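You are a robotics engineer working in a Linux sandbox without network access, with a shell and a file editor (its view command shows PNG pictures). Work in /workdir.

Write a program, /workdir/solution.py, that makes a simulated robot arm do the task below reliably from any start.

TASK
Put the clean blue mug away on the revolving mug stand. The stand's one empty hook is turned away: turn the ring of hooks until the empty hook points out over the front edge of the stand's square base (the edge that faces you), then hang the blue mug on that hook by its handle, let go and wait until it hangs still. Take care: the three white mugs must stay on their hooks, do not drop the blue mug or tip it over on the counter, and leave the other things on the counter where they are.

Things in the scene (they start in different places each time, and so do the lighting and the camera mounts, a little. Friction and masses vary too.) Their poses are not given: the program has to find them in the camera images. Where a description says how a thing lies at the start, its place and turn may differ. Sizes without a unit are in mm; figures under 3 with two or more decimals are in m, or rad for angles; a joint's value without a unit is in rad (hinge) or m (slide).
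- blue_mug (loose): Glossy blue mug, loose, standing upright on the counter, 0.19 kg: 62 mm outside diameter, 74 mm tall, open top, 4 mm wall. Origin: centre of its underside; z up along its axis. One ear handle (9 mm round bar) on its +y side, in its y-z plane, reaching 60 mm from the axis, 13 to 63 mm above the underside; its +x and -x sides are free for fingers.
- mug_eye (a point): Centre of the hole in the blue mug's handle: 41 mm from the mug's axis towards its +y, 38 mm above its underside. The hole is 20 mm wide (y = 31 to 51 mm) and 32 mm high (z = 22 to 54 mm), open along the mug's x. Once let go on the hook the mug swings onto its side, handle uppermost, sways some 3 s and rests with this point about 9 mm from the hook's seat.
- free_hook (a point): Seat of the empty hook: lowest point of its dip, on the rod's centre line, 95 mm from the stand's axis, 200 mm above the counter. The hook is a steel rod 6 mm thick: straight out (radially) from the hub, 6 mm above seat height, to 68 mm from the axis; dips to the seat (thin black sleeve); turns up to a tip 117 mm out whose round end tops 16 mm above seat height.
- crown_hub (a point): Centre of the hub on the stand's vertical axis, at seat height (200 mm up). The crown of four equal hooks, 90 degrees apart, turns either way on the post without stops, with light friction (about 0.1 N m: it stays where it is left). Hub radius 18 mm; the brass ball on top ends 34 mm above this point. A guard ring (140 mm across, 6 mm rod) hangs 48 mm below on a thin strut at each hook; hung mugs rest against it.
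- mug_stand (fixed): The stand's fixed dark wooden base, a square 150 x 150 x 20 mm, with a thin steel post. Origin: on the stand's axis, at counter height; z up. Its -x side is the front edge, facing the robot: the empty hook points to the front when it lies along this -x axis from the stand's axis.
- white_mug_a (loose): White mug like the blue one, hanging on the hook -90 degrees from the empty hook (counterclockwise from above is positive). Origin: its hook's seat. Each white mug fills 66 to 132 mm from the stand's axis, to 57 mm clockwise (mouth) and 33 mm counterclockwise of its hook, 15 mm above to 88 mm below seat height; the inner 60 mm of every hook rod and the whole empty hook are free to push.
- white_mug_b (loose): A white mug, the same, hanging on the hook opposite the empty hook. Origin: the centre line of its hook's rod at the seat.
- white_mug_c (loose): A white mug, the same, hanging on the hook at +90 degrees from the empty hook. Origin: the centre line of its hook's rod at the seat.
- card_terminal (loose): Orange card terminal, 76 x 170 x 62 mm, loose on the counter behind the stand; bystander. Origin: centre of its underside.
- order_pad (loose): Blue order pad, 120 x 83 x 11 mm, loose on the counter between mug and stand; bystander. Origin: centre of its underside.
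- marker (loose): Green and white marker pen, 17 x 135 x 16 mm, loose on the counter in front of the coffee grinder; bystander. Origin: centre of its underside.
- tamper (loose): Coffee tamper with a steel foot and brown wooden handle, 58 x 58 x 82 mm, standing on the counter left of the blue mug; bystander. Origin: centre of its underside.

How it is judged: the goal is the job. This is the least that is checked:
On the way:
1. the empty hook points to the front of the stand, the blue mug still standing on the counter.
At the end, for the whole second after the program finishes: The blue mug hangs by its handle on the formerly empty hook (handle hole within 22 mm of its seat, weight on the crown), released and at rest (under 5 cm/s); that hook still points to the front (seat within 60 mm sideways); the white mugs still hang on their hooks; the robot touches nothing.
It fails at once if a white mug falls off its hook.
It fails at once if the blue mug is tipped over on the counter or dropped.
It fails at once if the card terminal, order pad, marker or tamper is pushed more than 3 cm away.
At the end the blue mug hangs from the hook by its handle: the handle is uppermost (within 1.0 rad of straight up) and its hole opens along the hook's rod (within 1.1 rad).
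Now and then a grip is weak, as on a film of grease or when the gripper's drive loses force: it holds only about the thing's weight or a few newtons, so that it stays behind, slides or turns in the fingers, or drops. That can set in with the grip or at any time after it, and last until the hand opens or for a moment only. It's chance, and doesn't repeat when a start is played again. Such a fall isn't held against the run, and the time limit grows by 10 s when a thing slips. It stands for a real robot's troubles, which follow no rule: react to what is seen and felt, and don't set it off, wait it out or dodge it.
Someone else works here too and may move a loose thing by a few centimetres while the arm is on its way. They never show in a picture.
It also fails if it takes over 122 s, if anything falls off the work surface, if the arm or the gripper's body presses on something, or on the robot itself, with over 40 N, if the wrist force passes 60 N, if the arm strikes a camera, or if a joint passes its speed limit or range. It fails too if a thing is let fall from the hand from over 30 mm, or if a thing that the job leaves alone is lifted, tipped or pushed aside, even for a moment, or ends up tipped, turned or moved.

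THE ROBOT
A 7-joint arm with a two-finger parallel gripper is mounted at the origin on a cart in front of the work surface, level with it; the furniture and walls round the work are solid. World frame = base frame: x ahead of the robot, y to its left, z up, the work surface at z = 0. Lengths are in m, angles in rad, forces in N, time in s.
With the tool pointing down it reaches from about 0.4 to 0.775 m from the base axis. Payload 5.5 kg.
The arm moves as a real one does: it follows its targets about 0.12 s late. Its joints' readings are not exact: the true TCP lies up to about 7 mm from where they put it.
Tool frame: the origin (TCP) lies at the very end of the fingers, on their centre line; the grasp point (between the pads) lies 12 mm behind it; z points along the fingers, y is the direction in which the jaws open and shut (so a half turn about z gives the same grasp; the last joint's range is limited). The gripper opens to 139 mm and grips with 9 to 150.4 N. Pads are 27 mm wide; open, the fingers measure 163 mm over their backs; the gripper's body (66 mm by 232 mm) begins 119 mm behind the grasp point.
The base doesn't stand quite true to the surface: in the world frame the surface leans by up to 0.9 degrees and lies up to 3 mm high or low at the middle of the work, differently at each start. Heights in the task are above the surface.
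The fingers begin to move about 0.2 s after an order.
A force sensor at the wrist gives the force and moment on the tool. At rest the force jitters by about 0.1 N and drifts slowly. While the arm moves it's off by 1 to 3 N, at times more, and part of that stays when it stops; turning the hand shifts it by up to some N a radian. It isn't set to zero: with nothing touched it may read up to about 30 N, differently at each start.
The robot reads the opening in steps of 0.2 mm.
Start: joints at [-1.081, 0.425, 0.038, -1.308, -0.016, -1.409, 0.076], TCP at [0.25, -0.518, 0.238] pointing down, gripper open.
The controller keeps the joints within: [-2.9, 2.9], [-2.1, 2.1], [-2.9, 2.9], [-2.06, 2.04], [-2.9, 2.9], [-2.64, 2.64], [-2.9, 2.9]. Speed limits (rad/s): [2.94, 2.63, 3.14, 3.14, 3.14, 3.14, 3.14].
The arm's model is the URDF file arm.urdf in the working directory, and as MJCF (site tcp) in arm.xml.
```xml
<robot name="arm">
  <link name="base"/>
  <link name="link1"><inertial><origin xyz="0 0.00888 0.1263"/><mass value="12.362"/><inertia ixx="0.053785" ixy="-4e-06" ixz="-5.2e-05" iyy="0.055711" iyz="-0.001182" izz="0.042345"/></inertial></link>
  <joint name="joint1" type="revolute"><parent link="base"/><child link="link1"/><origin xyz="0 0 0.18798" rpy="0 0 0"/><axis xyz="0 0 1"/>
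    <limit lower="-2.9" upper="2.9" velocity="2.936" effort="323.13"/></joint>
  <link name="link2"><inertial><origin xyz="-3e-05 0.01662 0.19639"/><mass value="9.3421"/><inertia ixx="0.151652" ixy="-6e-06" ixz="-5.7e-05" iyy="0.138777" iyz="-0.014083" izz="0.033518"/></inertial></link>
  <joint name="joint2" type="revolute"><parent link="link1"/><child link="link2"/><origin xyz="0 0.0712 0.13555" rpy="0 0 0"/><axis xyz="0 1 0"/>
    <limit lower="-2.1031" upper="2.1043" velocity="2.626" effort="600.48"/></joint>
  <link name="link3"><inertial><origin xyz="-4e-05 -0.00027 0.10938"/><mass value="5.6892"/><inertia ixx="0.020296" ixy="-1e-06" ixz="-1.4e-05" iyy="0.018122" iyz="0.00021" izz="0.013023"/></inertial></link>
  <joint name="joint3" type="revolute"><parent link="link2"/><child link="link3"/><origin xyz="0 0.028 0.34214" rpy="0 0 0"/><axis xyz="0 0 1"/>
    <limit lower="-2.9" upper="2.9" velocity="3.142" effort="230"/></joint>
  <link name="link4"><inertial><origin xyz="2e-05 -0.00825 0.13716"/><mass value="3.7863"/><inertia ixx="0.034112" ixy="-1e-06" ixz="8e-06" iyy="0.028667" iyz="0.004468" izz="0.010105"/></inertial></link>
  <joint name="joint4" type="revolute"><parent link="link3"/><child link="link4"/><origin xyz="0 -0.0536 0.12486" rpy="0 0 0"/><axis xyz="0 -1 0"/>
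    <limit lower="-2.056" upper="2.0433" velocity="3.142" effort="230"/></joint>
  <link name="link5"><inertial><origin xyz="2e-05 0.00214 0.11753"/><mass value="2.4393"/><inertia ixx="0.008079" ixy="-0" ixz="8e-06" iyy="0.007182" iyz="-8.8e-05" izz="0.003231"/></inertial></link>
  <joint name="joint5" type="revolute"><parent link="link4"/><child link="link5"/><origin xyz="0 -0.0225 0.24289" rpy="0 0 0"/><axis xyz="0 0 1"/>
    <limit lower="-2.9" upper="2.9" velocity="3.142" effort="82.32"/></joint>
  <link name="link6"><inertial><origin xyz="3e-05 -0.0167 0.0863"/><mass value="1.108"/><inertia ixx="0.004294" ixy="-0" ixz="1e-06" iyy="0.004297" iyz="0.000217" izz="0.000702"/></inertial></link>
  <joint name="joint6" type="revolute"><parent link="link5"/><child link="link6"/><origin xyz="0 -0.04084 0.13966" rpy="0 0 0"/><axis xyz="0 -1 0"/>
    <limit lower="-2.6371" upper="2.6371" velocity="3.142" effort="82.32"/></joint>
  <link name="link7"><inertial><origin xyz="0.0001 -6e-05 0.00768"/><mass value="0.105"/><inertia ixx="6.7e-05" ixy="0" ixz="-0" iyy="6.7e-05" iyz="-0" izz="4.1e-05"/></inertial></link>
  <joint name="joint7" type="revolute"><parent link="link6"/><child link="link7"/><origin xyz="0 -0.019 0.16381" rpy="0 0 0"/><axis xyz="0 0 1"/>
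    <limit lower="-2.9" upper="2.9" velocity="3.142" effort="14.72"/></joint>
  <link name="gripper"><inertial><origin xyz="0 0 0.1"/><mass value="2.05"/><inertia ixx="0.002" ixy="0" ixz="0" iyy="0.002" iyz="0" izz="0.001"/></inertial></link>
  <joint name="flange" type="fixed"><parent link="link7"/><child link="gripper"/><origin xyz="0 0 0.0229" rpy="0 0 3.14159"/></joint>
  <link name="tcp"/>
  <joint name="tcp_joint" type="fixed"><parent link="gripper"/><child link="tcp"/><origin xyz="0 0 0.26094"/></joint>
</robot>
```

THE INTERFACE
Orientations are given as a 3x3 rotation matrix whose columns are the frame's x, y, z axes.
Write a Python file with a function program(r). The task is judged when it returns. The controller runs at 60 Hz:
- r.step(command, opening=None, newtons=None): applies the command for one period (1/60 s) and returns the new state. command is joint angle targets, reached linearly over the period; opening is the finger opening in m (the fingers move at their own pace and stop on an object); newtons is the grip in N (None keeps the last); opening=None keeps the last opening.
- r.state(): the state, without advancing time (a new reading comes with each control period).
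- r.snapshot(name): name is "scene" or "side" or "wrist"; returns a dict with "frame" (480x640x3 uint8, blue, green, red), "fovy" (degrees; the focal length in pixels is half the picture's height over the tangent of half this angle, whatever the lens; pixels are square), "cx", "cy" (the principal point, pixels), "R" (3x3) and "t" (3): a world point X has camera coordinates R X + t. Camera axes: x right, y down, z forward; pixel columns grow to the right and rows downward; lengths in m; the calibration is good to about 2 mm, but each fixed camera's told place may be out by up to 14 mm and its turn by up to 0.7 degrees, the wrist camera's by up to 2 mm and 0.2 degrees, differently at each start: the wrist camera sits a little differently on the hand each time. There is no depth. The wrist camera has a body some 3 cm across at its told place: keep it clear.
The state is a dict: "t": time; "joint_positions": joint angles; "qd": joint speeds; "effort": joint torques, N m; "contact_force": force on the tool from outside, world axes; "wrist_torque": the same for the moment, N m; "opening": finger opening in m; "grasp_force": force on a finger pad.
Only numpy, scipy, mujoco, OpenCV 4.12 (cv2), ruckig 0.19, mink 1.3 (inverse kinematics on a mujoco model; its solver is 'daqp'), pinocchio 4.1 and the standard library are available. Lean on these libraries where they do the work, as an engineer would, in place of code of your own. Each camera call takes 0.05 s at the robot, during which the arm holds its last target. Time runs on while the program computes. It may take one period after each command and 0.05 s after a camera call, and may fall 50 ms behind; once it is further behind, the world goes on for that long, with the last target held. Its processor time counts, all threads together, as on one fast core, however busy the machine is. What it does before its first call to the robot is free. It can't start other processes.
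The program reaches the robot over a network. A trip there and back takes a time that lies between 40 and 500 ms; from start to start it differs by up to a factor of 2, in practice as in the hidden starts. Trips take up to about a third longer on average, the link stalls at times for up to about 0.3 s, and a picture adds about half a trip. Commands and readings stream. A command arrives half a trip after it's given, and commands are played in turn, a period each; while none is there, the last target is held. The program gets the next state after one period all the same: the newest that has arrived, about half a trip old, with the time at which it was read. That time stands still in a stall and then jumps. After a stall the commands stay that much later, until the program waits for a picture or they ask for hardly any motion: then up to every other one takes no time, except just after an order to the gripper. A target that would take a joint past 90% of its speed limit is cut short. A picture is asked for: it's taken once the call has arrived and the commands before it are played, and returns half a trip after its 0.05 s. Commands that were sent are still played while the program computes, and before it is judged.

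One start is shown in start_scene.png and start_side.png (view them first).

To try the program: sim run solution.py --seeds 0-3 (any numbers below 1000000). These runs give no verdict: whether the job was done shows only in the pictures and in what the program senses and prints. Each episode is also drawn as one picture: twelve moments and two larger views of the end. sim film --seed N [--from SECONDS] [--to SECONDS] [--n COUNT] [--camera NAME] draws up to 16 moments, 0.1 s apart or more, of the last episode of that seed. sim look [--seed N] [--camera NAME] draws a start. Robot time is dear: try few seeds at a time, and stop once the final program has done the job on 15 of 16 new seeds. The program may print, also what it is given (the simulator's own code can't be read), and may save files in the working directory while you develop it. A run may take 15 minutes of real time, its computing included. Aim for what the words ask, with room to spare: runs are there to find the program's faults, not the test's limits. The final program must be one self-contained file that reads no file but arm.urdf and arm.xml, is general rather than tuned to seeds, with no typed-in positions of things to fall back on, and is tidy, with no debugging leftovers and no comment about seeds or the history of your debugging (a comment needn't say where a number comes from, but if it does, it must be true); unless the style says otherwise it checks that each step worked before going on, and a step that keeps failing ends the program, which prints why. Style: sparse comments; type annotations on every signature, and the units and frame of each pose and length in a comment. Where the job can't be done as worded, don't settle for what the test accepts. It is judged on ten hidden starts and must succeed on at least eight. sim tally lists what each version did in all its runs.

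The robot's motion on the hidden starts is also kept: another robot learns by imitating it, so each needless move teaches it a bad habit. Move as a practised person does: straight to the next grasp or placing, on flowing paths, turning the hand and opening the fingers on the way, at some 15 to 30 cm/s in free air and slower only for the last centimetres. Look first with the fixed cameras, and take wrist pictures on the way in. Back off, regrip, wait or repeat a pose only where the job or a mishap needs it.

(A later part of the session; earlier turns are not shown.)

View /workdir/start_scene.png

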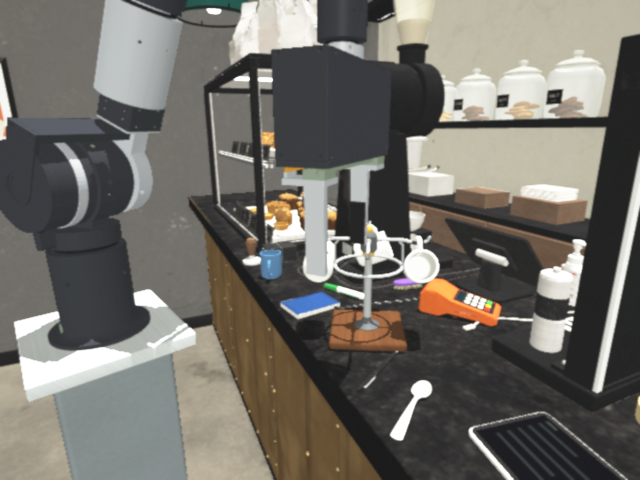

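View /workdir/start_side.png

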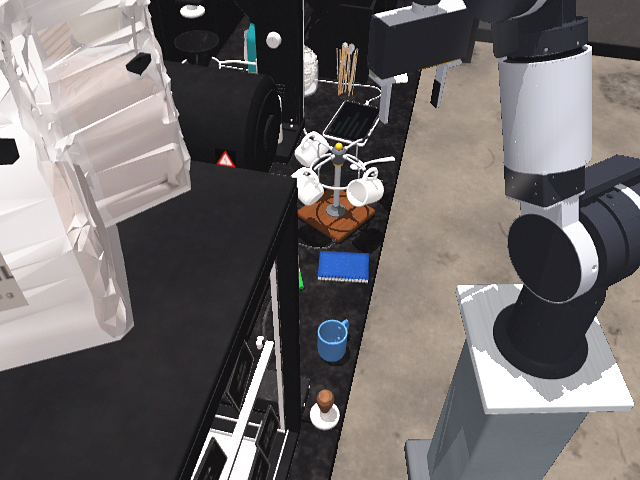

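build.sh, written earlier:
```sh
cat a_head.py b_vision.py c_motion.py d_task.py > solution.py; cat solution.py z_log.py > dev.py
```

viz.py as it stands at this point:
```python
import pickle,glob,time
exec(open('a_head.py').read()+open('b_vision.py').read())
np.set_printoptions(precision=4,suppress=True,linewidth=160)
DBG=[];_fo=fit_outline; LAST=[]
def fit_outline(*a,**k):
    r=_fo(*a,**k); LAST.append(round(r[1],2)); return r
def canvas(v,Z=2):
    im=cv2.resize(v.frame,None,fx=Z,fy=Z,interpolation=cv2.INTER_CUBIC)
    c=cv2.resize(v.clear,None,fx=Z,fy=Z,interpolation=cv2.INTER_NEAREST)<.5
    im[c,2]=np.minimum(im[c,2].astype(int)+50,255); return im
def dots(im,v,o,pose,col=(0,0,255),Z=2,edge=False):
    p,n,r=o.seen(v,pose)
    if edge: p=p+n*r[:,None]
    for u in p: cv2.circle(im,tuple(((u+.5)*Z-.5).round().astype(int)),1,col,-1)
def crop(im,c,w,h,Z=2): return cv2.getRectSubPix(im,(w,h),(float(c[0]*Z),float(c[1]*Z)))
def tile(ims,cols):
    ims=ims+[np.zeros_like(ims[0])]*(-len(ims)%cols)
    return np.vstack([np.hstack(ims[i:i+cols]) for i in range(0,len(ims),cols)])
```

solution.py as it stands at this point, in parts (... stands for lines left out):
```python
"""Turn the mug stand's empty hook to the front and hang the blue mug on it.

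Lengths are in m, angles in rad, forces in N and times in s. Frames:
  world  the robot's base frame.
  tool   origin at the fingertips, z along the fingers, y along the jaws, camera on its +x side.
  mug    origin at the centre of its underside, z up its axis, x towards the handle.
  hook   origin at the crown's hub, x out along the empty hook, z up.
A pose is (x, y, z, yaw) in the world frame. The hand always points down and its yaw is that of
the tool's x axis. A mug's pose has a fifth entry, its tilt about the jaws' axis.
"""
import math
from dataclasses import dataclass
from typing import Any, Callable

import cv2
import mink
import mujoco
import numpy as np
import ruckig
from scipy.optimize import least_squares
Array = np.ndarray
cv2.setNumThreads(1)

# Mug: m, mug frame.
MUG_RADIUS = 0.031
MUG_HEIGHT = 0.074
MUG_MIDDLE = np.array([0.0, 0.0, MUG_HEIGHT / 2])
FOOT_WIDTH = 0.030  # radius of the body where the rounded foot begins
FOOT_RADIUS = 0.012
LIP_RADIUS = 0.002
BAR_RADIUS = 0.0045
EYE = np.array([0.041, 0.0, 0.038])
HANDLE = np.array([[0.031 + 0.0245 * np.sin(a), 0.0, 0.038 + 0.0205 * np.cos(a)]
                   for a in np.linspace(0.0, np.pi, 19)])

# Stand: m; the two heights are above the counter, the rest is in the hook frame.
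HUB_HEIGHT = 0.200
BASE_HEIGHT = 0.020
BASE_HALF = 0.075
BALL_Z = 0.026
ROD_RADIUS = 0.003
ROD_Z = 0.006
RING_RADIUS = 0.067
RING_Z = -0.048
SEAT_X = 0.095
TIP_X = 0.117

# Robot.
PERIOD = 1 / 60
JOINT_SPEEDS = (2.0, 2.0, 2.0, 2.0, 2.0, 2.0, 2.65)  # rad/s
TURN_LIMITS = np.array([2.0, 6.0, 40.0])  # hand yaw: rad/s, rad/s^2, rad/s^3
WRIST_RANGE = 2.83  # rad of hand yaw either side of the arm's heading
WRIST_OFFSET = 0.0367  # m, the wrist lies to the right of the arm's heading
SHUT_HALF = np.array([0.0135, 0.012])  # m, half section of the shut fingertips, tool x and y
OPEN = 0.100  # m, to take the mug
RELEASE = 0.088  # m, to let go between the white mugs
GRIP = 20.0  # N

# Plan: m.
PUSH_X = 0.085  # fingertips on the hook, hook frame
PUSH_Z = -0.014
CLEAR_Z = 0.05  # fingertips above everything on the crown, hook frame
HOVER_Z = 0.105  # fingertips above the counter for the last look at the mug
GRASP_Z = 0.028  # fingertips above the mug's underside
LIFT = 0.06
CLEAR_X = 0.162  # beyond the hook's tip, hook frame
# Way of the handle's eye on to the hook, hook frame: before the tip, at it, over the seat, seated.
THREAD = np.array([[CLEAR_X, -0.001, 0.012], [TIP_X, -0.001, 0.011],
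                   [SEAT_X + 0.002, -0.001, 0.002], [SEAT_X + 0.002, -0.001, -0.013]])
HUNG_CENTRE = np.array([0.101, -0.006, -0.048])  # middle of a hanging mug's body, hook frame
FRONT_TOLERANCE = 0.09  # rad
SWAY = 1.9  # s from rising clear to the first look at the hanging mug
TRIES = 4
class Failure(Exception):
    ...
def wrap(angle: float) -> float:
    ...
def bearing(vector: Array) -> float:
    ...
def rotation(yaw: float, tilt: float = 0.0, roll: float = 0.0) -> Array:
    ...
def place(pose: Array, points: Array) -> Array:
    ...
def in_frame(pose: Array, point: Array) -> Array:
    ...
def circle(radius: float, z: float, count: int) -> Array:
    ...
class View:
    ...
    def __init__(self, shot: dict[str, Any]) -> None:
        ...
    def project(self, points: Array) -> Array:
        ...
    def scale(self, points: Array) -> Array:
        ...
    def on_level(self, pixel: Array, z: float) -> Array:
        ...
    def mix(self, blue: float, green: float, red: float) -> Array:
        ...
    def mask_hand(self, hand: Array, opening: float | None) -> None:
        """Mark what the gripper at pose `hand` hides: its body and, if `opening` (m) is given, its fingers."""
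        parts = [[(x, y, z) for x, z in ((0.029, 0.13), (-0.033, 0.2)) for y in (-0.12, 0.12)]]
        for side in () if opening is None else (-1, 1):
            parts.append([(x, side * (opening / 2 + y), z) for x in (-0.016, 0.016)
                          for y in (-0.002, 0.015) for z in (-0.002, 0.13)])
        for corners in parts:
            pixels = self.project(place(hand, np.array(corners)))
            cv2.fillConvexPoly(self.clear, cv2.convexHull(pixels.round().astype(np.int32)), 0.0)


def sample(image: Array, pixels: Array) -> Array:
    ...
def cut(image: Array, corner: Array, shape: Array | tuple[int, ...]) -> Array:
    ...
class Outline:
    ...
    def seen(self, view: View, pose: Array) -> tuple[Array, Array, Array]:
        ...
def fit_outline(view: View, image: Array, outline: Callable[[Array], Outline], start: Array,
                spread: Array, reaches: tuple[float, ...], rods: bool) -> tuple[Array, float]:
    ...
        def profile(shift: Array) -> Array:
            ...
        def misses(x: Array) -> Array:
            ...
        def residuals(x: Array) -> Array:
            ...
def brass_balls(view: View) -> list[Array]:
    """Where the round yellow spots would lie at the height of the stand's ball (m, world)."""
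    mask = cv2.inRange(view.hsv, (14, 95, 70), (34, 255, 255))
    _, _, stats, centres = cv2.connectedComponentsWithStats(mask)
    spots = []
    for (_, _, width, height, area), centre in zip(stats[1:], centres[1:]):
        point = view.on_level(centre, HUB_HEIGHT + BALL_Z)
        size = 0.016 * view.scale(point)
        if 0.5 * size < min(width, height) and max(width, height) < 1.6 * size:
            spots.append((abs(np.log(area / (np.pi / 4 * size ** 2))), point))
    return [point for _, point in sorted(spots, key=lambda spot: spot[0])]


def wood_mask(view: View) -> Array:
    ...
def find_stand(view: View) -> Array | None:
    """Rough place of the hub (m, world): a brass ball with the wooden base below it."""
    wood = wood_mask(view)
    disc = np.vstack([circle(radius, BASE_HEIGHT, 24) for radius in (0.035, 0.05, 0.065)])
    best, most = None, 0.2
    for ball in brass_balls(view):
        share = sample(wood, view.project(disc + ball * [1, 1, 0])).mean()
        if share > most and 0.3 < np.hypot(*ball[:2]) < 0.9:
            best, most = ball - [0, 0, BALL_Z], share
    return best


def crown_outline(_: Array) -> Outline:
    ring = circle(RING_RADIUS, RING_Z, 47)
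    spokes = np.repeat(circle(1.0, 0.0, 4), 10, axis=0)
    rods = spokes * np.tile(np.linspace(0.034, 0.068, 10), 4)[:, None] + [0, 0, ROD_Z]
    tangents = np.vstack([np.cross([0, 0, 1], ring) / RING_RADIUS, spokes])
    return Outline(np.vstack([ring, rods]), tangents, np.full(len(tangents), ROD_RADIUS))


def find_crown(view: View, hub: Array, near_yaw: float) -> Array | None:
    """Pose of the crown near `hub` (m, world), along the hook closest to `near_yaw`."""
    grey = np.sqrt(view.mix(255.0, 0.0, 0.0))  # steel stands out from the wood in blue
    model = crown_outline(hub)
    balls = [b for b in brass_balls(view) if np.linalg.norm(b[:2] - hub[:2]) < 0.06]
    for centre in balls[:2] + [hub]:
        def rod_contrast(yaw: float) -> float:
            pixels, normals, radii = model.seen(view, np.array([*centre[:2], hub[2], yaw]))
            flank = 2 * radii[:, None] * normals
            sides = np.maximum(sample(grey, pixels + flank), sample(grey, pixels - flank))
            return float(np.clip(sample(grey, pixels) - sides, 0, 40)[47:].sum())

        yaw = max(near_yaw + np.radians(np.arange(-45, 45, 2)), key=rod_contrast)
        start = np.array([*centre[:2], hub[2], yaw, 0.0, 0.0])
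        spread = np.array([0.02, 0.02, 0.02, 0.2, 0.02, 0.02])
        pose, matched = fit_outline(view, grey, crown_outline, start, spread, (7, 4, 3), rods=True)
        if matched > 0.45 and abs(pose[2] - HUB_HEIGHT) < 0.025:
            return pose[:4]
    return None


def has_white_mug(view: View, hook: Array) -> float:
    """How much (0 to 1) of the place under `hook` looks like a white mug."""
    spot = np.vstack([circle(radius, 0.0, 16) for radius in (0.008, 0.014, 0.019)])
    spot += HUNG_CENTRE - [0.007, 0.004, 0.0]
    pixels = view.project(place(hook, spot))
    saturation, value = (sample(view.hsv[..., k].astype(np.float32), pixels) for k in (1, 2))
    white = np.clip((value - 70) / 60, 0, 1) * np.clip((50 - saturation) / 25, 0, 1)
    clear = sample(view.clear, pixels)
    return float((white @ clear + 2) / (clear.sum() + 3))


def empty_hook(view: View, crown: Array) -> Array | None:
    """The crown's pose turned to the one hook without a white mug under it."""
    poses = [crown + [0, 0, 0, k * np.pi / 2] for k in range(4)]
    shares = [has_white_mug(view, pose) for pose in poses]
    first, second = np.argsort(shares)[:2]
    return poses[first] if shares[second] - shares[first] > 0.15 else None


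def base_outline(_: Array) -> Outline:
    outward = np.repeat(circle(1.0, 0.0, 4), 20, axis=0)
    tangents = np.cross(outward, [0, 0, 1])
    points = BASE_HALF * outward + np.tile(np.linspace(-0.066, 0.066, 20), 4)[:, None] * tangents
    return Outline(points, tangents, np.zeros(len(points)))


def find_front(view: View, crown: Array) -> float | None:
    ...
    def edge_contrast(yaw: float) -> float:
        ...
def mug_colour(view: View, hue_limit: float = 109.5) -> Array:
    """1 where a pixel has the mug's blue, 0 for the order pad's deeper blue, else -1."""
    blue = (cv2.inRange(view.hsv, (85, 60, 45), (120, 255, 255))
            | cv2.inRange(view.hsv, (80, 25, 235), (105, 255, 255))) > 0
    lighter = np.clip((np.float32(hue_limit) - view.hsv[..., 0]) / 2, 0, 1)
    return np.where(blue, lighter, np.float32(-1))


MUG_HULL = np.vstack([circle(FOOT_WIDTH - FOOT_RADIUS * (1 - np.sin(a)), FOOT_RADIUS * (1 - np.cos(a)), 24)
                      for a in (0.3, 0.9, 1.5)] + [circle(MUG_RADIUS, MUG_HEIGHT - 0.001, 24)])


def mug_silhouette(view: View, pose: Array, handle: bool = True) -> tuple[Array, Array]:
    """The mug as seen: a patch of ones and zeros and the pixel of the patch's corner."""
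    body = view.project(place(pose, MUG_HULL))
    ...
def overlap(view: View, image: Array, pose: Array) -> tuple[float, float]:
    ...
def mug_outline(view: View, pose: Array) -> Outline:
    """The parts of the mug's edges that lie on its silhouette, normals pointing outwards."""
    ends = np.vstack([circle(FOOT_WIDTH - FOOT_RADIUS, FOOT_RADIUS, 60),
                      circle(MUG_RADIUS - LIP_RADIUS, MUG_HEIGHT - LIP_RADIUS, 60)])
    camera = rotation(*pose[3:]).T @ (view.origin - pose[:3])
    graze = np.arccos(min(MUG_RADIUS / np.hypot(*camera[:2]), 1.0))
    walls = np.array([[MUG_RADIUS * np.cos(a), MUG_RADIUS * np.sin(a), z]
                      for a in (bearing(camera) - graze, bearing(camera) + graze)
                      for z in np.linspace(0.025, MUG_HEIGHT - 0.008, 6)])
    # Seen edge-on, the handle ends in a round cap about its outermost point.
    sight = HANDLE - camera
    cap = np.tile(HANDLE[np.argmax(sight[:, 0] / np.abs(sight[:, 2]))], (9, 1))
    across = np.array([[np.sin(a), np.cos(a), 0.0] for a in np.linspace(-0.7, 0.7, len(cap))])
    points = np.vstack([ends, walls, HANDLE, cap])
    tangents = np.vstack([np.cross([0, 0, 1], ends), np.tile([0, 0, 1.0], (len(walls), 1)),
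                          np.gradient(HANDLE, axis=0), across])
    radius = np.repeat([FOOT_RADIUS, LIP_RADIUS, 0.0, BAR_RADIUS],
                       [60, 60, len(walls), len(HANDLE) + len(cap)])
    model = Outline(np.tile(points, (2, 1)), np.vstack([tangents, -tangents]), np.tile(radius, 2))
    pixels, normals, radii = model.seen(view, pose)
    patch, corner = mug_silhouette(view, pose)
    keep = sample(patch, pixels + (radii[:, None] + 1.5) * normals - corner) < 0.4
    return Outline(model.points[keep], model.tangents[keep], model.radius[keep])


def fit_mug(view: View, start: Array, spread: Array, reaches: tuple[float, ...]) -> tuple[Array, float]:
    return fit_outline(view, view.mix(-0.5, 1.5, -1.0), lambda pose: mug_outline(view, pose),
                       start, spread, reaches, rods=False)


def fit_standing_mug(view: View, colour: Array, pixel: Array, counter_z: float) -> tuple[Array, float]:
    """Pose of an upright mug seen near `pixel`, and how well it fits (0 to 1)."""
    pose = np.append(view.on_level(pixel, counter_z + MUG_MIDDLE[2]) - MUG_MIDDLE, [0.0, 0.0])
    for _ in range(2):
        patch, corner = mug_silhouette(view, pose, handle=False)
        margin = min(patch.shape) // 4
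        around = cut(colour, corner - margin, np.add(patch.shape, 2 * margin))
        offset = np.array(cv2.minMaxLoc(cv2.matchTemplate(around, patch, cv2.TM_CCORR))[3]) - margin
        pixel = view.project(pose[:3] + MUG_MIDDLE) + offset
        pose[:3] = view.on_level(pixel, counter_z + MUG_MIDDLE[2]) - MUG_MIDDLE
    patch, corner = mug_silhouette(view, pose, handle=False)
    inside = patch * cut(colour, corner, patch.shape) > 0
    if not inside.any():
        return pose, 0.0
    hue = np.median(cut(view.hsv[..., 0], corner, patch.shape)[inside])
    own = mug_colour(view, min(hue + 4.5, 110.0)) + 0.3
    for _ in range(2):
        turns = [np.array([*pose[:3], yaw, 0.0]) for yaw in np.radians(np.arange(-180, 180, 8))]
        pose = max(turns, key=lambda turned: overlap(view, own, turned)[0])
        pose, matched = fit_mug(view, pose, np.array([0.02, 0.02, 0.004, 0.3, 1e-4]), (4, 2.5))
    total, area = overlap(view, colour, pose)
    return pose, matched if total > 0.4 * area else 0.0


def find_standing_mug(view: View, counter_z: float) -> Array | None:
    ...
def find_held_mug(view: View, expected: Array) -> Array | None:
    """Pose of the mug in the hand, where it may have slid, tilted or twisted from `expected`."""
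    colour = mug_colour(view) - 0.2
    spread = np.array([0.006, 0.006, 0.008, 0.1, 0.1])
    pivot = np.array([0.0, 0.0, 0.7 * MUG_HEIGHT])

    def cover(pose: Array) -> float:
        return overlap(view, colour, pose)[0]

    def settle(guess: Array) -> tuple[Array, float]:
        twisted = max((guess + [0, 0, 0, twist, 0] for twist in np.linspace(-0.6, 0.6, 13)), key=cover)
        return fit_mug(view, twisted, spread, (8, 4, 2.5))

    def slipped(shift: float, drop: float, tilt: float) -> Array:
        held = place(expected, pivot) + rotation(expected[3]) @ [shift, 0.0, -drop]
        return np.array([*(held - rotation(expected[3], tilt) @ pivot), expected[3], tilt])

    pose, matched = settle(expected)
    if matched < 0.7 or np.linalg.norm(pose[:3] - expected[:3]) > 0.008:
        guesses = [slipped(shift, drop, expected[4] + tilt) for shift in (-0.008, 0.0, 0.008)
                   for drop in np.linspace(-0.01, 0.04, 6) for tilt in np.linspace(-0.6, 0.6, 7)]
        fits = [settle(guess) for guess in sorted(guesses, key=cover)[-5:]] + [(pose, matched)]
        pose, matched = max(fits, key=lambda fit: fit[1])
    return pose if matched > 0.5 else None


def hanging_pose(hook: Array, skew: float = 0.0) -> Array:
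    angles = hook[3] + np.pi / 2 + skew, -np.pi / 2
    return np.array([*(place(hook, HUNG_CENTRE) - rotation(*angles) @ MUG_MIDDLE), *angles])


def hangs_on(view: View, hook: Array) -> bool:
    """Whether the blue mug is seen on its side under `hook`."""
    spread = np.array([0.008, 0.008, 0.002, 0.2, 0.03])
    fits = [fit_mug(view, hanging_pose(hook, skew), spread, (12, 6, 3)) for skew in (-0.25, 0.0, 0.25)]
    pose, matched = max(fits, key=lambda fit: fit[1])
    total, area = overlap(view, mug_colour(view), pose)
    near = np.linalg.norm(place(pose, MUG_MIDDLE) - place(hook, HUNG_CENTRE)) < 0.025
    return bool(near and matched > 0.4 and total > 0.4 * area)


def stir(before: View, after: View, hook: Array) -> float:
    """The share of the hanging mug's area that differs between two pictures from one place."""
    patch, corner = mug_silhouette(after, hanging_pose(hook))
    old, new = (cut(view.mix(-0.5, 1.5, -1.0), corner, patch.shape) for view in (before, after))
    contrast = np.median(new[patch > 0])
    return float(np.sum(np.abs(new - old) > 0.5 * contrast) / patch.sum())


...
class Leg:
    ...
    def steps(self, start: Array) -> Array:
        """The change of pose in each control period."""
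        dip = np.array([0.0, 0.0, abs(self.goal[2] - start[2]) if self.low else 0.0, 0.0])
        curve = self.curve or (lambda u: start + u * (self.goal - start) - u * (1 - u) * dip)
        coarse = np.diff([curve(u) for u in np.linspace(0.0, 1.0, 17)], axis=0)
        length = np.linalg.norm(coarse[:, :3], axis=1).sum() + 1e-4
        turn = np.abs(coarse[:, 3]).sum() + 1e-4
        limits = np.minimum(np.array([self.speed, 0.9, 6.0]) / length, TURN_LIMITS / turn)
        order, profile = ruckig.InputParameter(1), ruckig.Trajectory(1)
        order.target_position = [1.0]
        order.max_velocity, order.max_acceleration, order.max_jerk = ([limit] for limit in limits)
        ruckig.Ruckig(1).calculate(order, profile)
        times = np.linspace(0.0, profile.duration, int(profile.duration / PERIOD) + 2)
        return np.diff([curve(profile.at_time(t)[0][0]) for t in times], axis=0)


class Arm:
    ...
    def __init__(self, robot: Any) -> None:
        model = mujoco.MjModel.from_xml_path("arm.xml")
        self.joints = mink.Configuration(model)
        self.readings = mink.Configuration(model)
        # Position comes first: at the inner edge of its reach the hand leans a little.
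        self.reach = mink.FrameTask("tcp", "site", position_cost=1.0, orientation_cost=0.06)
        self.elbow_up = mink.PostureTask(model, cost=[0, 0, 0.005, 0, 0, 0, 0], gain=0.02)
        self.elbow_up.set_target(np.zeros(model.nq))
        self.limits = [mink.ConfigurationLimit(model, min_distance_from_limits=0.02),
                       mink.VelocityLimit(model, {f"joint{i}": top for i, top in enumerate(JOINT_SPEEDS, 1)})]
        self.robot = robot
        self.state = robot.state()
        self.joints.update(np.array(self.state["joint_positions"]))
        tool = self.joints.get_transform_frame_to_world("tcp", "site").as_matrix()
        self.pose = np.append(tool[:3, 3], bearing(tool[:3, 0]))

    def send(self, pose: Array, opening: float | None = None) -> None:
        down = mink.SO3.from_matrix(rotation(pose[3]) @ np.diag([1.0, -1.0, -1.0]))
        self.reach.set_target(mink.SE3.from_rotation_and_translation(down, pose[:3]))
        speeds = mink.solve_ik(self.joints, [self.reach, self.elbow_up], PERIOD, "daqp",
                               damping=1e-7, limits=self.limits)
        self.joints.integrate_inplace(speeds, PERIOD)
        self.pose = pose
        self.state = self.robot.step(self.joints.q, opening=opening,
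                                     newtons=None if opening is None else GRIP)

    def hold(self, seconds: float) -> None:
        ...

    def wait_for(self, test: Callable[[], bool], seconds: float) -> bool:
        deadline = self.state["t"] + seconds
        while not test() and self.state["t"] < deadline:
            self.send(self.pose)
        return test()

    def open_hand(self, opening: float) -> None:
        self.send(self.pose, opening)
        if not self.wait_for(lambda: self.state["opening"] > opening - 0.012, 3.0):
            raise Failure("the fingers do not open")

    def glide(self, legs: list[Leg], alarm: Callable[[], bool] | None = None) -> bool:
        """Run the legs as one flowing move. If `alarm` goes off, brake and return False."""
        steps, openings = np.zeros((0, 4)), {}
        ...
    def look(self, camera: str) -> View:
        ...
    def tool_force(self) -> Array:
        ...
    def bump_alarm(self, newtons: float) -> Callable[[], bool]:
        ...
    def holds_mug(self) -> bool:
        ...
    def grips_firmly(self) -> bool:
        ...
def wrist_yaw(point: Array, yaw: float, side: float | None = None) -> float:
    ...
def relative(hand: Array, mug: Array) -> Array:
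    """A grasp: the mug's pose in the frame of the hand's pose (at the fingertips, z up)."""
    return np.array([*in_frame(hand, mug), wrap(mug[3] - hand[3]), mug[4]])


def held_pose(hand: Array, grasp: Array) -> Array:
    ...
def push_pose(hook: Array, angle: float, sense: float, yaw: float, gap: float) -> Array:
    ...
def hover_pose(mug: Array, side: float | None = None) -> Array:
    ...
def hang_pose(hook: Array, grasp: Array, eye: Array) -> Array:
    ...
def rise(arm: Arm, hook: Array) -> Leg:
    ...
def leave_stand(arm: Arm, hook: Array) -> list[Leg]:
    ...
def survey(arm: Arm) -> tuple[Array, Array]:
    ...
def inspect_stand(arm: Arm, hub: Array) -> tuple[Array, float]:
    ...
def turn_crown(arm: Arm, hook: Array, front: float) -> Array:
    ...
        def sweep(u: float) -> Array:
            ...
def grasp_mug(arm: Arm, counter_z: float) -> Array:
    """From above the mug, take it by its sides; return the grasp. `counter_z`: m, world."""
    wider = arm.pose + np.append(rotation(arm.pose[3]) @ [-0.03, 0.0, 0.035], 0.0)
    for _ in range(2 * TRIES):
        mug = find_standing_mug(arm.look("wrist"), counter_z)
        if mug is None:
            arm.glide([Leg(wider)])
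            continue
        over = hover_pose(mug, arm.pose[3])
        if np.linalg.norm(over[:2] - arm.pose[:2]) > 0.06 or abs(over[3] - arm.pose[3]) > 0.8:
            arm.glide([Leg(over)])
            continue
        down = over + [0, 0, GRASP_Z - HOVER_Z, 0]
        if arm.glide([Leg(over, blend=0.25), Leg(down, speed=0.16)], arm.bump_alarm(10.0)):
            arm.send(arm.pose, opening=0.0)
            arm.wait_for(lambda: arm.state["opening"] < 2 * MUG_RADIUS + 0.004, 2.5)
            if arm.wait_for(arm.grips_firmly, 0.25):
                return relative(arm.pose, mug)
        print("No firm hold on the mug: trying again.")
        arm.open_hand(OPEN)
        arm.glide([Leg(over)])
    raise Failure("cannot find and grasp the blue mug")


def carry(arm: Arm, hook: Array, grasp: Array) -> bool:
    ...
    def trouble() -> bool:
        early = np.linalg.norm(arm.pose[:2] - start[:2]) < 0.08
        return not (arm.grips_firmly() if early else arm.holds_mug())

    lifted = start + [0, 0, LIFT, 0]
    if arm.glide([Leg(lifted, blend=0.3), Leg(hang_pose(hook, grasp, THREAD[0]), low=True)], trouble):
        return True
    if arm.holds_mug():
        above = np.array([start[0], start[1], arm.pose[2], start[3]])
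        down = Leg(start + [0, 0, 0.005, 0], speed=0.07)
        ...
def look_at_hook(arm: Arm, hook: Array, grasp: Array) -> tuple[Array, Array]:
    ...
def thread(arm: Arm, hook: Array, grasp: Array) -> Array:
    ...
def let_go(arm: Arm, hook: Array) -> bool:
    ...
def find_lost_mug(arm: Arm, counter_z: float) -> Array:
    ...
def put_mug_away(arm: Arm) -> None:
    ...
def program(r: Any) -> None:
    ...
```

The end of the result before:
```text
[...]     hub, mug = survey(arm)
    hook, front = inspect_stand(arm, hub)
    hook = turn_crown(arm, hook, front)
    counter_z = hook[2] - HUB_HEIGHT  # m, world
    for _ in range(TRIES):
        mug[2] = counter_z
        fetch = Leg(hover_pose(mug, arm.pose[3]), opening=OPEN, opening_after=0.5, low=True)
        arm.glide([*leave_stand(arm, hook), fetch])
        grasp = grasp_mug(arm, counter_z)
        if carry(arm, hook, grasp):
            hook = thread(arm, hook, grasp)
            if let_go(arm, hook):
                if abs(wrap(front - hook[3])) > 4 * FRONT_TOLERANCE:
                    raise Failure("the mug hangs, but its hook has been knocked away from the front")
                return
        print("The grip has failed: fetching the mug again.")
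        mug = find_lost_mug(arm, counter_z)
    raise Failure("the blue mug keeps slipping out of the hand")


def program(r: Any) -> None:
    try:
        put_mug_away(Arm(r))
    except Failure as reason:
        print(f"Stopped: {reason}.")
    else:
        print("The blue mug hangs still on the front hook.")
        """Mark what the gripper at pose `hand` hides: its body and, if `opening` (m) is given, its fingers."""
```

```bash
cd /workdir; python - <<'E'
def sub(f,pairs):
    s=open(f).read()
    for a,b in pairs:
        assert a in s,(f,a); s=s.replace(a,b)
    open(f,'w').write(s)
sub('a_head.py',[
("A pose is (x, y, z, yaw) in the world frame. The hand always points down and its yaw is that of\nthe tool's x axis. A mug's pose has a fifth entry, its tilt about the jaws' axis.",
 "A pose is (x, y, z, yaw) in the world frame. The hand points down; the frame of its pose lies at\nthe fingertips with x along the tool's x and z up. A mug's pose has a fifth entry, its tilt about\nits own y axis. A grasp is a mug's pose in the frame of the hand's pose."),
("PUSH_Z = -0.014\n","PUSH_Z = -0.014  # the same, hook frame\n"),("LIFT = 0.06\n","LIFT = 0.06  # straight up from the grasp, world z\n"),
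("PERIOD = 1 / 60\n","PERIOD = 1 / 60  # s\nPATH_LIMITS = (0.9, 6.0)  # fingertips: m/s^2, m/s^3\n"),
("FOOT_WIDTH = 0.030  # radius of the body where the rounded foot begins\nFOOT_RADIUS = 0.012\n","FOOT_WIDTH = 0.030  # radius of the body where the rounded foot begins\nFOOT_RADIUS = 0.012  # of that rounding\n")])
sub('b_vision.py',[
('''"""Mark what the gripper at pose `hand` hides: its body and, if `opening` (m) is given, its fingers."""\n''','''"""Mark what the gripper's body hides, and its fingers if `opening` (m) is given."""\n        # Corners: m, in the frame of the pose `hand`.\n'''),
("[47:].sum())","[model.points[:, 2] > 0].sum())"),
("def crown_outline(_: Array) -> Outline:\n",'def crown_outline(_: Array) -> Outline:\n    """The guard ring and the straight parts of the hooks (m, hook frame)."""\n'),
("def base_outline(_: Array) -> Outline:\n",'def base_outline(_: Array) -> Outline:\n    """The edges of the base\'s top (m, about its centre)."""\n'),
("spot += HUNG_CENTRE - [0.007, 0.004, 0.0]","spot += HUNG_CENTRE - [0.007, 0.004, 0.0]  # m, hook frame"),
("size = 0.016 * view.scale(point)","size = 0.016 * view.scale(point)  # a ball 0.016 m across, in pixels"),
("for radius in (0.035, 0.05, 0.065)])","for radius in (0.035, 0.05, 0.065)])  # m, about the axis"),
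("0.2, 0.02, 0.02])","0.2, 0.02, 0.02])  # m and rad; the counter may lean"),
("MUG_HULL = np","# The mug's body: m, mug frame.\nMUG_HULL = np"),
("pivot = np.array([0.0, 0.0, 0.7 * MUG_HEIGHT])","pivot = np.array([0.0, 0.0, 0.7 * MUG_HEIGHT])  # between the pads: m, mug frame"),
("drop: float, tilt: float) -> Array:\n",'drop: float, tilt: float) -> Array:\n        """The pose after sliding `shift` towards the handle and `drop` down (m)."""\n'),
("0.008, 0.1, 0.1])","0.008, 0.1, 0.1])  # m and rad"),("0.002, 0.2, 0.03])","0.002, 0.2, 0.03])  # m and rad"),
("skew: float = 0.0) -> Array:\n",'skew: float = 0.0) -> Array:\n    """Pose of a mug at rest on `hook`, turned by `skew` about the vertical."""\n'),
('''"""Pose of an upright mug seen near `pixel`, and how well it fits (0 to 1)."""''','''"""Pose of a mug seen near `pixel`, standing at `counter_z` (m, world), and its fit (0 to 1)."""'''),
("lie on its silhouette, normals pointing outwards.","lie on its silhouette (m, mug frame), normals outwards."),
("def fit_mug(view: View, start: Array, spread: Array, reaches: tuple[float, ...]) -> tuple[Array, float]:\n    return fit_outline(view, view.mix(-0.5, 1.5, -1.0),","def fit_mug(view: View, start: Array, spread: Array, reaches: tuple[float, ...]) -> tuple[Array, float]:\n    return fit_outline(view, view.mix(*MUG_TINT),"),
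("view.mix(-0.5, 1.5, -1.0)","view.mix(*MUG_TINT)"),
("# The mug's body:","MUG_TINT = (-0.5, 1.5, -1.0)  # blue, green, red: high on the mug, low on greys and the order pad\n# The mug's body:"),
])
sub('c_motion.py',[("[self.speed, 0.9, 6.0]","[self.speed, *PATH_LIMITS]"),
('''        self.limits = [mink.ConfigurationLimit(model, min_distance_from_limits=0.02),
                       mink.VelocityLimit(model, {f"joint{i}": top for i, top in enumerate(JOINT_SPEEDS, 1)})]''','''        speeds = {f"joint{i}": top for i, top in enumerate(JOINT_SPEEDS, 1)}
        self.limits = [mink.ConfigurationLimit(model, min_distance_from_limits=0.02),
                       mink.VelocityLimit(model, speeds)]'''),
("opening: float | None = None) -> None:\n",'opening: float | None = None) -> None:\n        """One control period to the hand pose `pose`; `opening` in m."""\n'),
("def open_hand(self, opening: float) -> None:\n",'def open_hand(self, opening: float) -> None:\n        """Open to `opening` (m) and see that the fingers get there."""\n')])
sub('d_task.py',[("[-0.03, 0.0, 0.035], 0.0)","[-0.03, 0.0, 0.035], 0.0)  # m, back and up"),
("speed=0.07)","speed=0.07)  # m, just short of the counter"),
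('''"""A grasp: the mug's pose in the frame of the hand's pose (at the fingertips, z up)."""''','''"""The grasp with the hand and the mug at these poses."""''')])
E
sh build.sh; python -c "
import ast,sys
t=ast.parse(open('solution.py').read())
for n in ast.walk(t):
    if isinstance(n,ast.FunctionDef):
        assert n.returns is not None and all(a.annotation or a.arg=='self' for a in n.args.args),n.name
"; sed -n 335,530p solution.py; sim run solution.py --seeds 100-105
```

```text
            | cv2.inRange(view.hsv, (80, 25, 235), (105, 255, 255))) > 0
    lighter = np.clip((np.float32(hue_limit) - view.hsv[..., 0]) / 2, 0, 1)
    return np.where(blue, lighter, np.float32(-1))


MUG_TINT = (-0.5, 1.5, -1.0)  # blue, green, red: high on the mug, low on greys and the order pad
# The mug's body: m, mug frame.
MUG_HULL = np.vstack([circle(FOOT_WIDTH - FOOT_RADIUS * (1 - np.sin(a)), FOOT_RADIUS * (1 - np.cos(a)), 24)
                      for a in (0.3, 0.9, 1.5)] + [circle(MUG_RADIUS, MUG_HEIGHT - 0.001, 24)])


def mug_silhouette(view: View, pose: Array, handle: bool = True) -> tuple[Array, Array]:
    """The mug as seen: a patch of ones and zeros and the pixel of the patch's corner."""
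    body = view.project(place(pose, MUG_HULL))
    bar = view.project(place(pose, HANDLE))
    both = np.vstack([body, bar])
    corner = np.floor(both.min(axis=0)).astype(int) - 12
    patch = np.zeros(np.minimum(both.max(axis=0) - corner + 13, 640).astype(int)[::-1], np.uint8)
    hull = cv2.convexHull(((body - corner) * 16).astype(np.int32))
    cv2.fillConvexPoly(patch, hull, 1, shift=4)
    if handle:
        width = int(np.clip(2 * BAR_RADIUS * view.scale(place(pose, EYE)) - 0.5, 1, 40))
        cv2.polylines(patch, [((bar - corner) * 16).astype(np.int32)], False, 1, width, shift=4)
    return patch.astype(np.float32), corner


def overlap(view: View, image: Array, pose: Array) -> tuple[float, float]:
    """The sum of `image` over the visible part of the mug at `pose`, and that part's area."""
    patch, corner = mug_silhouette(view, pose)
    values, clear = cut(image, corner, patch.shape), cut(view.clear, corner, patch.shape)
    return float(np.sum(values * clear * patch)), float(np.sum(clear * patch))


def mug_outline(view: View, pose: Array) -> Outline:
    """The parts of the mug's edges that lie on its silhouette (m, mug frame), normals outwards."""
    ends = np.vstack([circle(FOOT_WIDTH - FOOT_RADIUS, FOOT_RADIUS, 60),
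                      circle(MUG_RADIUS - LIP_RADIUS, MUG_HEIGHT - LIP_RADIUS, 60)])
    camera = rotation(*pose[3:]).T @ (view.origin - pose[:3])
    graze = np.arccos(min(MUG_RADIUS / np.hypot(*camera[:2]), 1.0))
    walls = np.array([[MUG_RADIUS * np.cos(a), MUG_RADIUS * np.sin(a), z]
                      for a in (bearing(camera) - graze, bearing(camera) + graze)
                      for z in np.linspace(0.025, MUG_HEIGHT - 0.008, 6)])
    # Seen edge-on, the handle ends in a round cap about its outermost point.
    sight = HANDLE - camera
    cap = np.tile(HANDLE[np.argmax(sight[:, 0] / np.abs(sight[:, 2]))], (9, 1))
    across = np.array([[np.sin(a), np.cos(a), 0.0] for a in np.linspace(-0.7, 0.7, len(cap))])
    points = np.vstack([ends, walls, HANDLE, cap])
    tangents = np.vstack([np.cross([0, 0, 1], ends), np.tile([0, 0, 1.0], (len(walls), 1)),
                          np.gradient(HANDLE, axis=0), across])
    radius = np.repeat([FOOT_RADIUS, LIP_RADIUS, 0.0, BAR_RADIUS],
                       [60, 60, len(walls), len(HANDLE) + len(cap)])
    model = Outline(np.tile(points, (2, 1)), np.vstack([tangents, -tangents]), np.tile(radius, 2))
    pixels, normals, radii = model.seen(view, pose)
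    patch, corner = mug_silhouette(view, pose)
    keep = sample(patch, pixels + (radii[:, None] + 1.5) * normals - corner) < 0.4
    return Outline(model.points[keep], model.tangents[keep], model.radius[keep])


def fit_mug(view: View, start: Array, spread: Array, reaches: tuple[float, ...]) -> tuple[Array, float]:
    return fit_outline(view, view.mix(*MUG_TINT), lambda pose: mug_outline(view, pose),
                       start, spread, reaches, rods=False)


def fit_standing_mug(view: View, colour: Array, pixel: Array, counter_z: float) -> tuple[Array, float]:
    """Pose of a mug seen near `pixel`, standing at `counter_z` (m, world), and its fit (0 to 1)."""
    pose = np.append(view.on_level(pixel, counter_z + MUG_MIDDLE[2]) - MUG_MIDDLE, [0.0, 0.0])
    for _ in range(2):
        patch, corner = mug_silhouette(view, pose, handle=False)
        margin = min(patch.shape) // 4
        around = cut(colour, corner - margin, np.add(patch.shape, 2 * margin))
        offset = np.array(cv2.minMaxLoc(cv2.matchTemplate(around, patch, cv2.TM_CCORR))[3]) - margin
        pixel = view.project(pose[:3] + MUG_MIDDLE) + offset
        pose[:3] = view.on_level(pixel, counter_z + MUG_MIDDLE[2]) - MUG_MIDDLE
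    patch, corner = mug_silhouette(view, pose, handle=False)
    inside = patch * cut(colour, corner, patch.shape) > 0
    if not inside.any():
        return pose, 0.0
    hue = np.median(cut(view.hsv[..., 0], corner, patch.shape)[inside])
    own = mug_colour(view, min(hue + 4.5, 110.0)) + 0.3
    for _ in range(2):
        turns = [np.array([*pose[:3], yaw, 0.0]) for yaw in np.radians(np.arange(-180, 180, 8))]
        pose = max(turns, key=lambda turned: overlap(view, own, turned)[0])
        pose, matched = fit_mug(view, pose, np.array([0.02, 0.02, 0.004, 0.3, 1e-4]), (4, 2.5))
    total, area = overlap(view, colour, pose)
    return pose, matched if total > 0.4 * area else 0.0


def find_standing_mug(view: View, counter_z: float) -> Array | None:
    """Pose of the blue mug standing upright on the counter (`counter_z`: m, world)."""
    colour = mug_colour(view) * view.clear
    size = int(1.6 * MUG_RADIUS * view.scale(view.on_level(view.centre, MUG_HEIGHT / 2)))
    filled = cv2.blur(colour, (size, size))
    blobs = filled - 0.5 * cv2.blur(np.maximum(colour, 0), (2 * size, 2 * size))
    best, best_match = None, 0.62
    for _ in range(6):
        pixel = cv2.minMaxLoc(blobs)[3]
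        if filled[pixel[::-1]] < 0.2 or best_match > 0.8:
            break
        cv2.circle(blobs, pixel, size, -1.0, -1)
        pose, matched = fit_standing_mug(view, colour, np.array(pixel), counter_z)
        if matched > best_match:
            best, best_match = pose, matched
    return best


def find_held_mug(view: View, expected: Array) -> Array | None:
    """Pose of the mug in the hand, where it may have slid, tilted or twisted from `expected`."""
    colour = mug_colour(view) - 0.2
    spread = np.array([0.006, 0.006, 0.008, 0.1, 0.1])  # m and rad
    pivot = np.array([0.0, 0.0, 0.7 * MUG_HEIGHT])  # between the pads: m, mug frame

    def cover(pose: Array) -> float:
        return overlap(view, colour, pose)[0]

    def settle(guess: Array) -> tuple[Array, float]:
        twisted = max((guess + [0, 0, 0, twist, 0] for twist in np.linspace(-0.6, 0.6, 13)), key=cover)
        return fit_mug(view, twisted, spread, (8, 4, 2.5))

    def slipped(shift: float, drop: float, tilt: float) -> Array:
        """The pose after sliding `shift` towards the handle and `drop` down (m)."""
        held = place(expected, pivot) + rotation(expected[3]) @ [shift, 0.0, -drop]
        return np.array([*(held - rotation(expected[3], tilt) @ pivot), expected[3], tilt])

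    pose, matched = settle(expected)
    if matched < 0.7 or np.linalg.norm(pose[:3] - expected[:3]) > 0.008:
        guesses = [slipped(shift, drop, expected[4] + tilt) for shift in (-0.008, 0.0, 0.008)
                   for drop in np.linspace(-0.01, 0.04, 6) for tilt in np.linspace(-0.6, 0.6, 7)]
        fits = [settle(guess) for guess in sorted(guesses, key=cover)[-5:]] + [(pose, matched)]
        pose, matched = max(fits, key=lambda fit: fit[1])
    return pose if matched > 0.5 else None


def hanging_pose(hook: Array, skew: float = 0.0) -> Array:
    """Pose of a mug at rest on `hook`, turned by `skew` about the vertical."""
    angles = hook[3] + np.pi / 2 + skew, -np.pi / 2
    return np.array([*(place(hook, HUNG_CENTRE) - rotation(*angles) @ MUG_MIDDLE), *angles])


def hangs_on(view: View, hook: Array) -> bool:
    """Whether the blue mug is seen on its side under `hook`."""
    spread = np.array([0.008, 0.008, 0.002, 0.2, 0.03])  # m and rad
    fits = [fit_mug(view, hanging_pose(hook, skew), spread, (12, 6, 3)) for skew in (-0.25, 0.0, 0.25)]
    pose, matched = max(fits, key=lambda fit: fit[1])
    total, area = overlap(view, mug_colour(view), pose)
    near = np.linalg.norm(place(pose, MUG_MIDDLE) - place(hook, HUNG_CENTRE)) < 0.025
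    return bool(near and matched > 0.4 and total > 0.4 * area)


def stir(before: View, after: View, hook: Array) -> float:
    """The share of the hanging mug's area that differs between two pictures from one place."""
    patch, corner = mug_silhouette(after, hanging_pose(hook))
    old, new = (cut(view.mix(*MUG_TINT), corner, patch.shape) for view in (before, after))
    contrast = np.median(new[patch > 0])
    return float(np.sum(np.abs(new - old) > 0.5 * contrast) / patch.sum())


@dataclass
class Leg:
    """A straight move of the hand to pose `goal`, or one along `curve` (0 to 1 -> pose)."""
    goal: Array
    speed: float = 0.28  # m/s
    blend: float = 0.0  # s before its end at which the next leg sets in
    opening: float | None = None  # m
    opening_after: float = 0.0  # s into the leg
    low: bool = False  # bow down to run level at the lower end, under what overhangs the counter
    curve: Callable[[float], Array] | None = None

    def steps(self, start: Array) -> Array:
        """The change of pose in each control period."""
        dip = np.array([0.0, 0.0, abs(self.goal[2] - start[2]) if self.low else 0.0, 0.0])
        curve = self.curve or (lambda u: start + u * (self.goal - start) - u * (1 - u) * dip)
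        coarse = np.diff([curve(u) for u in np.linspace(0.0, 1.0, 17)], axis=0)
        length = np.linalg.norm(coarse[:, :3], axis=1).sum() + 1e-4
        turn = np.abs(coarse[:, 3]).sum() + 1e-4
        limits = np.minimum(np.array([self.speed, *PATH_LIMITS]) / length, TURN_LIMITS / turn)
        order, profile = ruckig.InputParameter(1), ruckig.Trajectory(1)
        order.target_position = [1.0]
        order.max_velocity, order.max_acceleration, order.max_jerk = ([limit] for limit in limits)
        ruckig.Ruckig(1).calculate(order, profile)
        times = np.linspace(0.0, profile.duration, int(profile.duration / PERIOD) + 2)
        return np.diff([curve(profile.at_time(t)[0][0]) for t in times], axis=0)


class Arm:
    """The robot with its hand pointing down; `pose` is the hand's last commanded pose."""

    def __init__(self, robot: Any) -> None:
        model = mujoco.MjModel.from_xml_path("arm.xml")
        self.joints = mink.Configuration(model)
        self.readings = mink.Configuration(model)
        # Position comes first: at the inner edge of its reach the hand leans a little.
        self.reach = mink.FrameTask("tcp", "site", position_cost=1.0, orientation_cost=0.06)
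        self.elbow_up = mink.PostureTask(model, cost=[0, 0, 0.005, 0, 0, 0, 0], gain=0.02)
        self.elbow_up.set_target(np.zeros(model.nq))
        speeds = {f"joint{i}": top for i, top in enumerate(JOINT_SPEEDS, 1)}
        self.limits = [mink.ConfigurationLimit(model, min_distance_from_limits=0.02),
seed 100: ran (23.42 s, 0.1 s of it while the program computed)
  peaks (forces smoothed over 0.04 s; joint_speed as a share of its limit): {'wrist_N': 4.25, 'joint_speed': 0.54}
  printed:
    The blue mug hangs still on the front hook.
seed 101: ran (20.32 s)
  peaks (forces smoothed over 0.04 s; joint_speed as a share of its limit): {'wrist_N': 4.44, 'joint_speed': 0.55}
  printed:
    The blue mug hangs still on the front hook.
seed 102: ran (21.15 s)
  peaks (forces smoothed over 0.04 s; joint_speed as a share of its limit): {'wrist_N': 5.58, 'joint_speed': 0.81}; upsets: ['blue_mug was moved 26 mm at 6.8 s']
  printed:
    The blue mug hangs still on the front hook.
seed 103: ran (20.52 s)
  peaks (forces smoothed over 0.04 s; joint_speed as a share of its limit): {'wrist_N': 4.08, 'joint_speed': 0.53}; upsets: ['blue_mug was moved 18 mm at 6.9 s']
  printed:
    The blue mug hangs still on the front hook.
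seed 104: ran (20.77 s)
  peaks (forces smoothed over 0.04 s; joint_speed as a share of its limit): {'wrist_N': 4.01, 'joint_speed': 0.57}
  printed:
    The blue mug hangs still on the front hook.
seed 105: ran (25.34 s)
  peaks (forces smoothed over 0.04 s; joint_speed as a share of its limit): {'wrist_N': 4.15, 'joint_speed': 0.5}; upsets: ['blue_mug was moved 29 mm at 6.8 s']
  printed:
    The grip has failed: fetching the mug again.
    The blue mug hangs still on the front hook.
seed 100 drawn, picture: /workdir/pics/film_31_100.png
seed 101 drawn, picture: /workdir/pics/film_31_101.png
seed 102 drawn, picture: /workdir/pics/film_31_102.png
seed 103 drawn, picture: /workdir/pics/film_31_103.png
seed 104 drawn, picture: /workdir/pics/film_31_104.png
seed 105 drawn, picture: /workdir/pics/film_31_105.png
6 run
```

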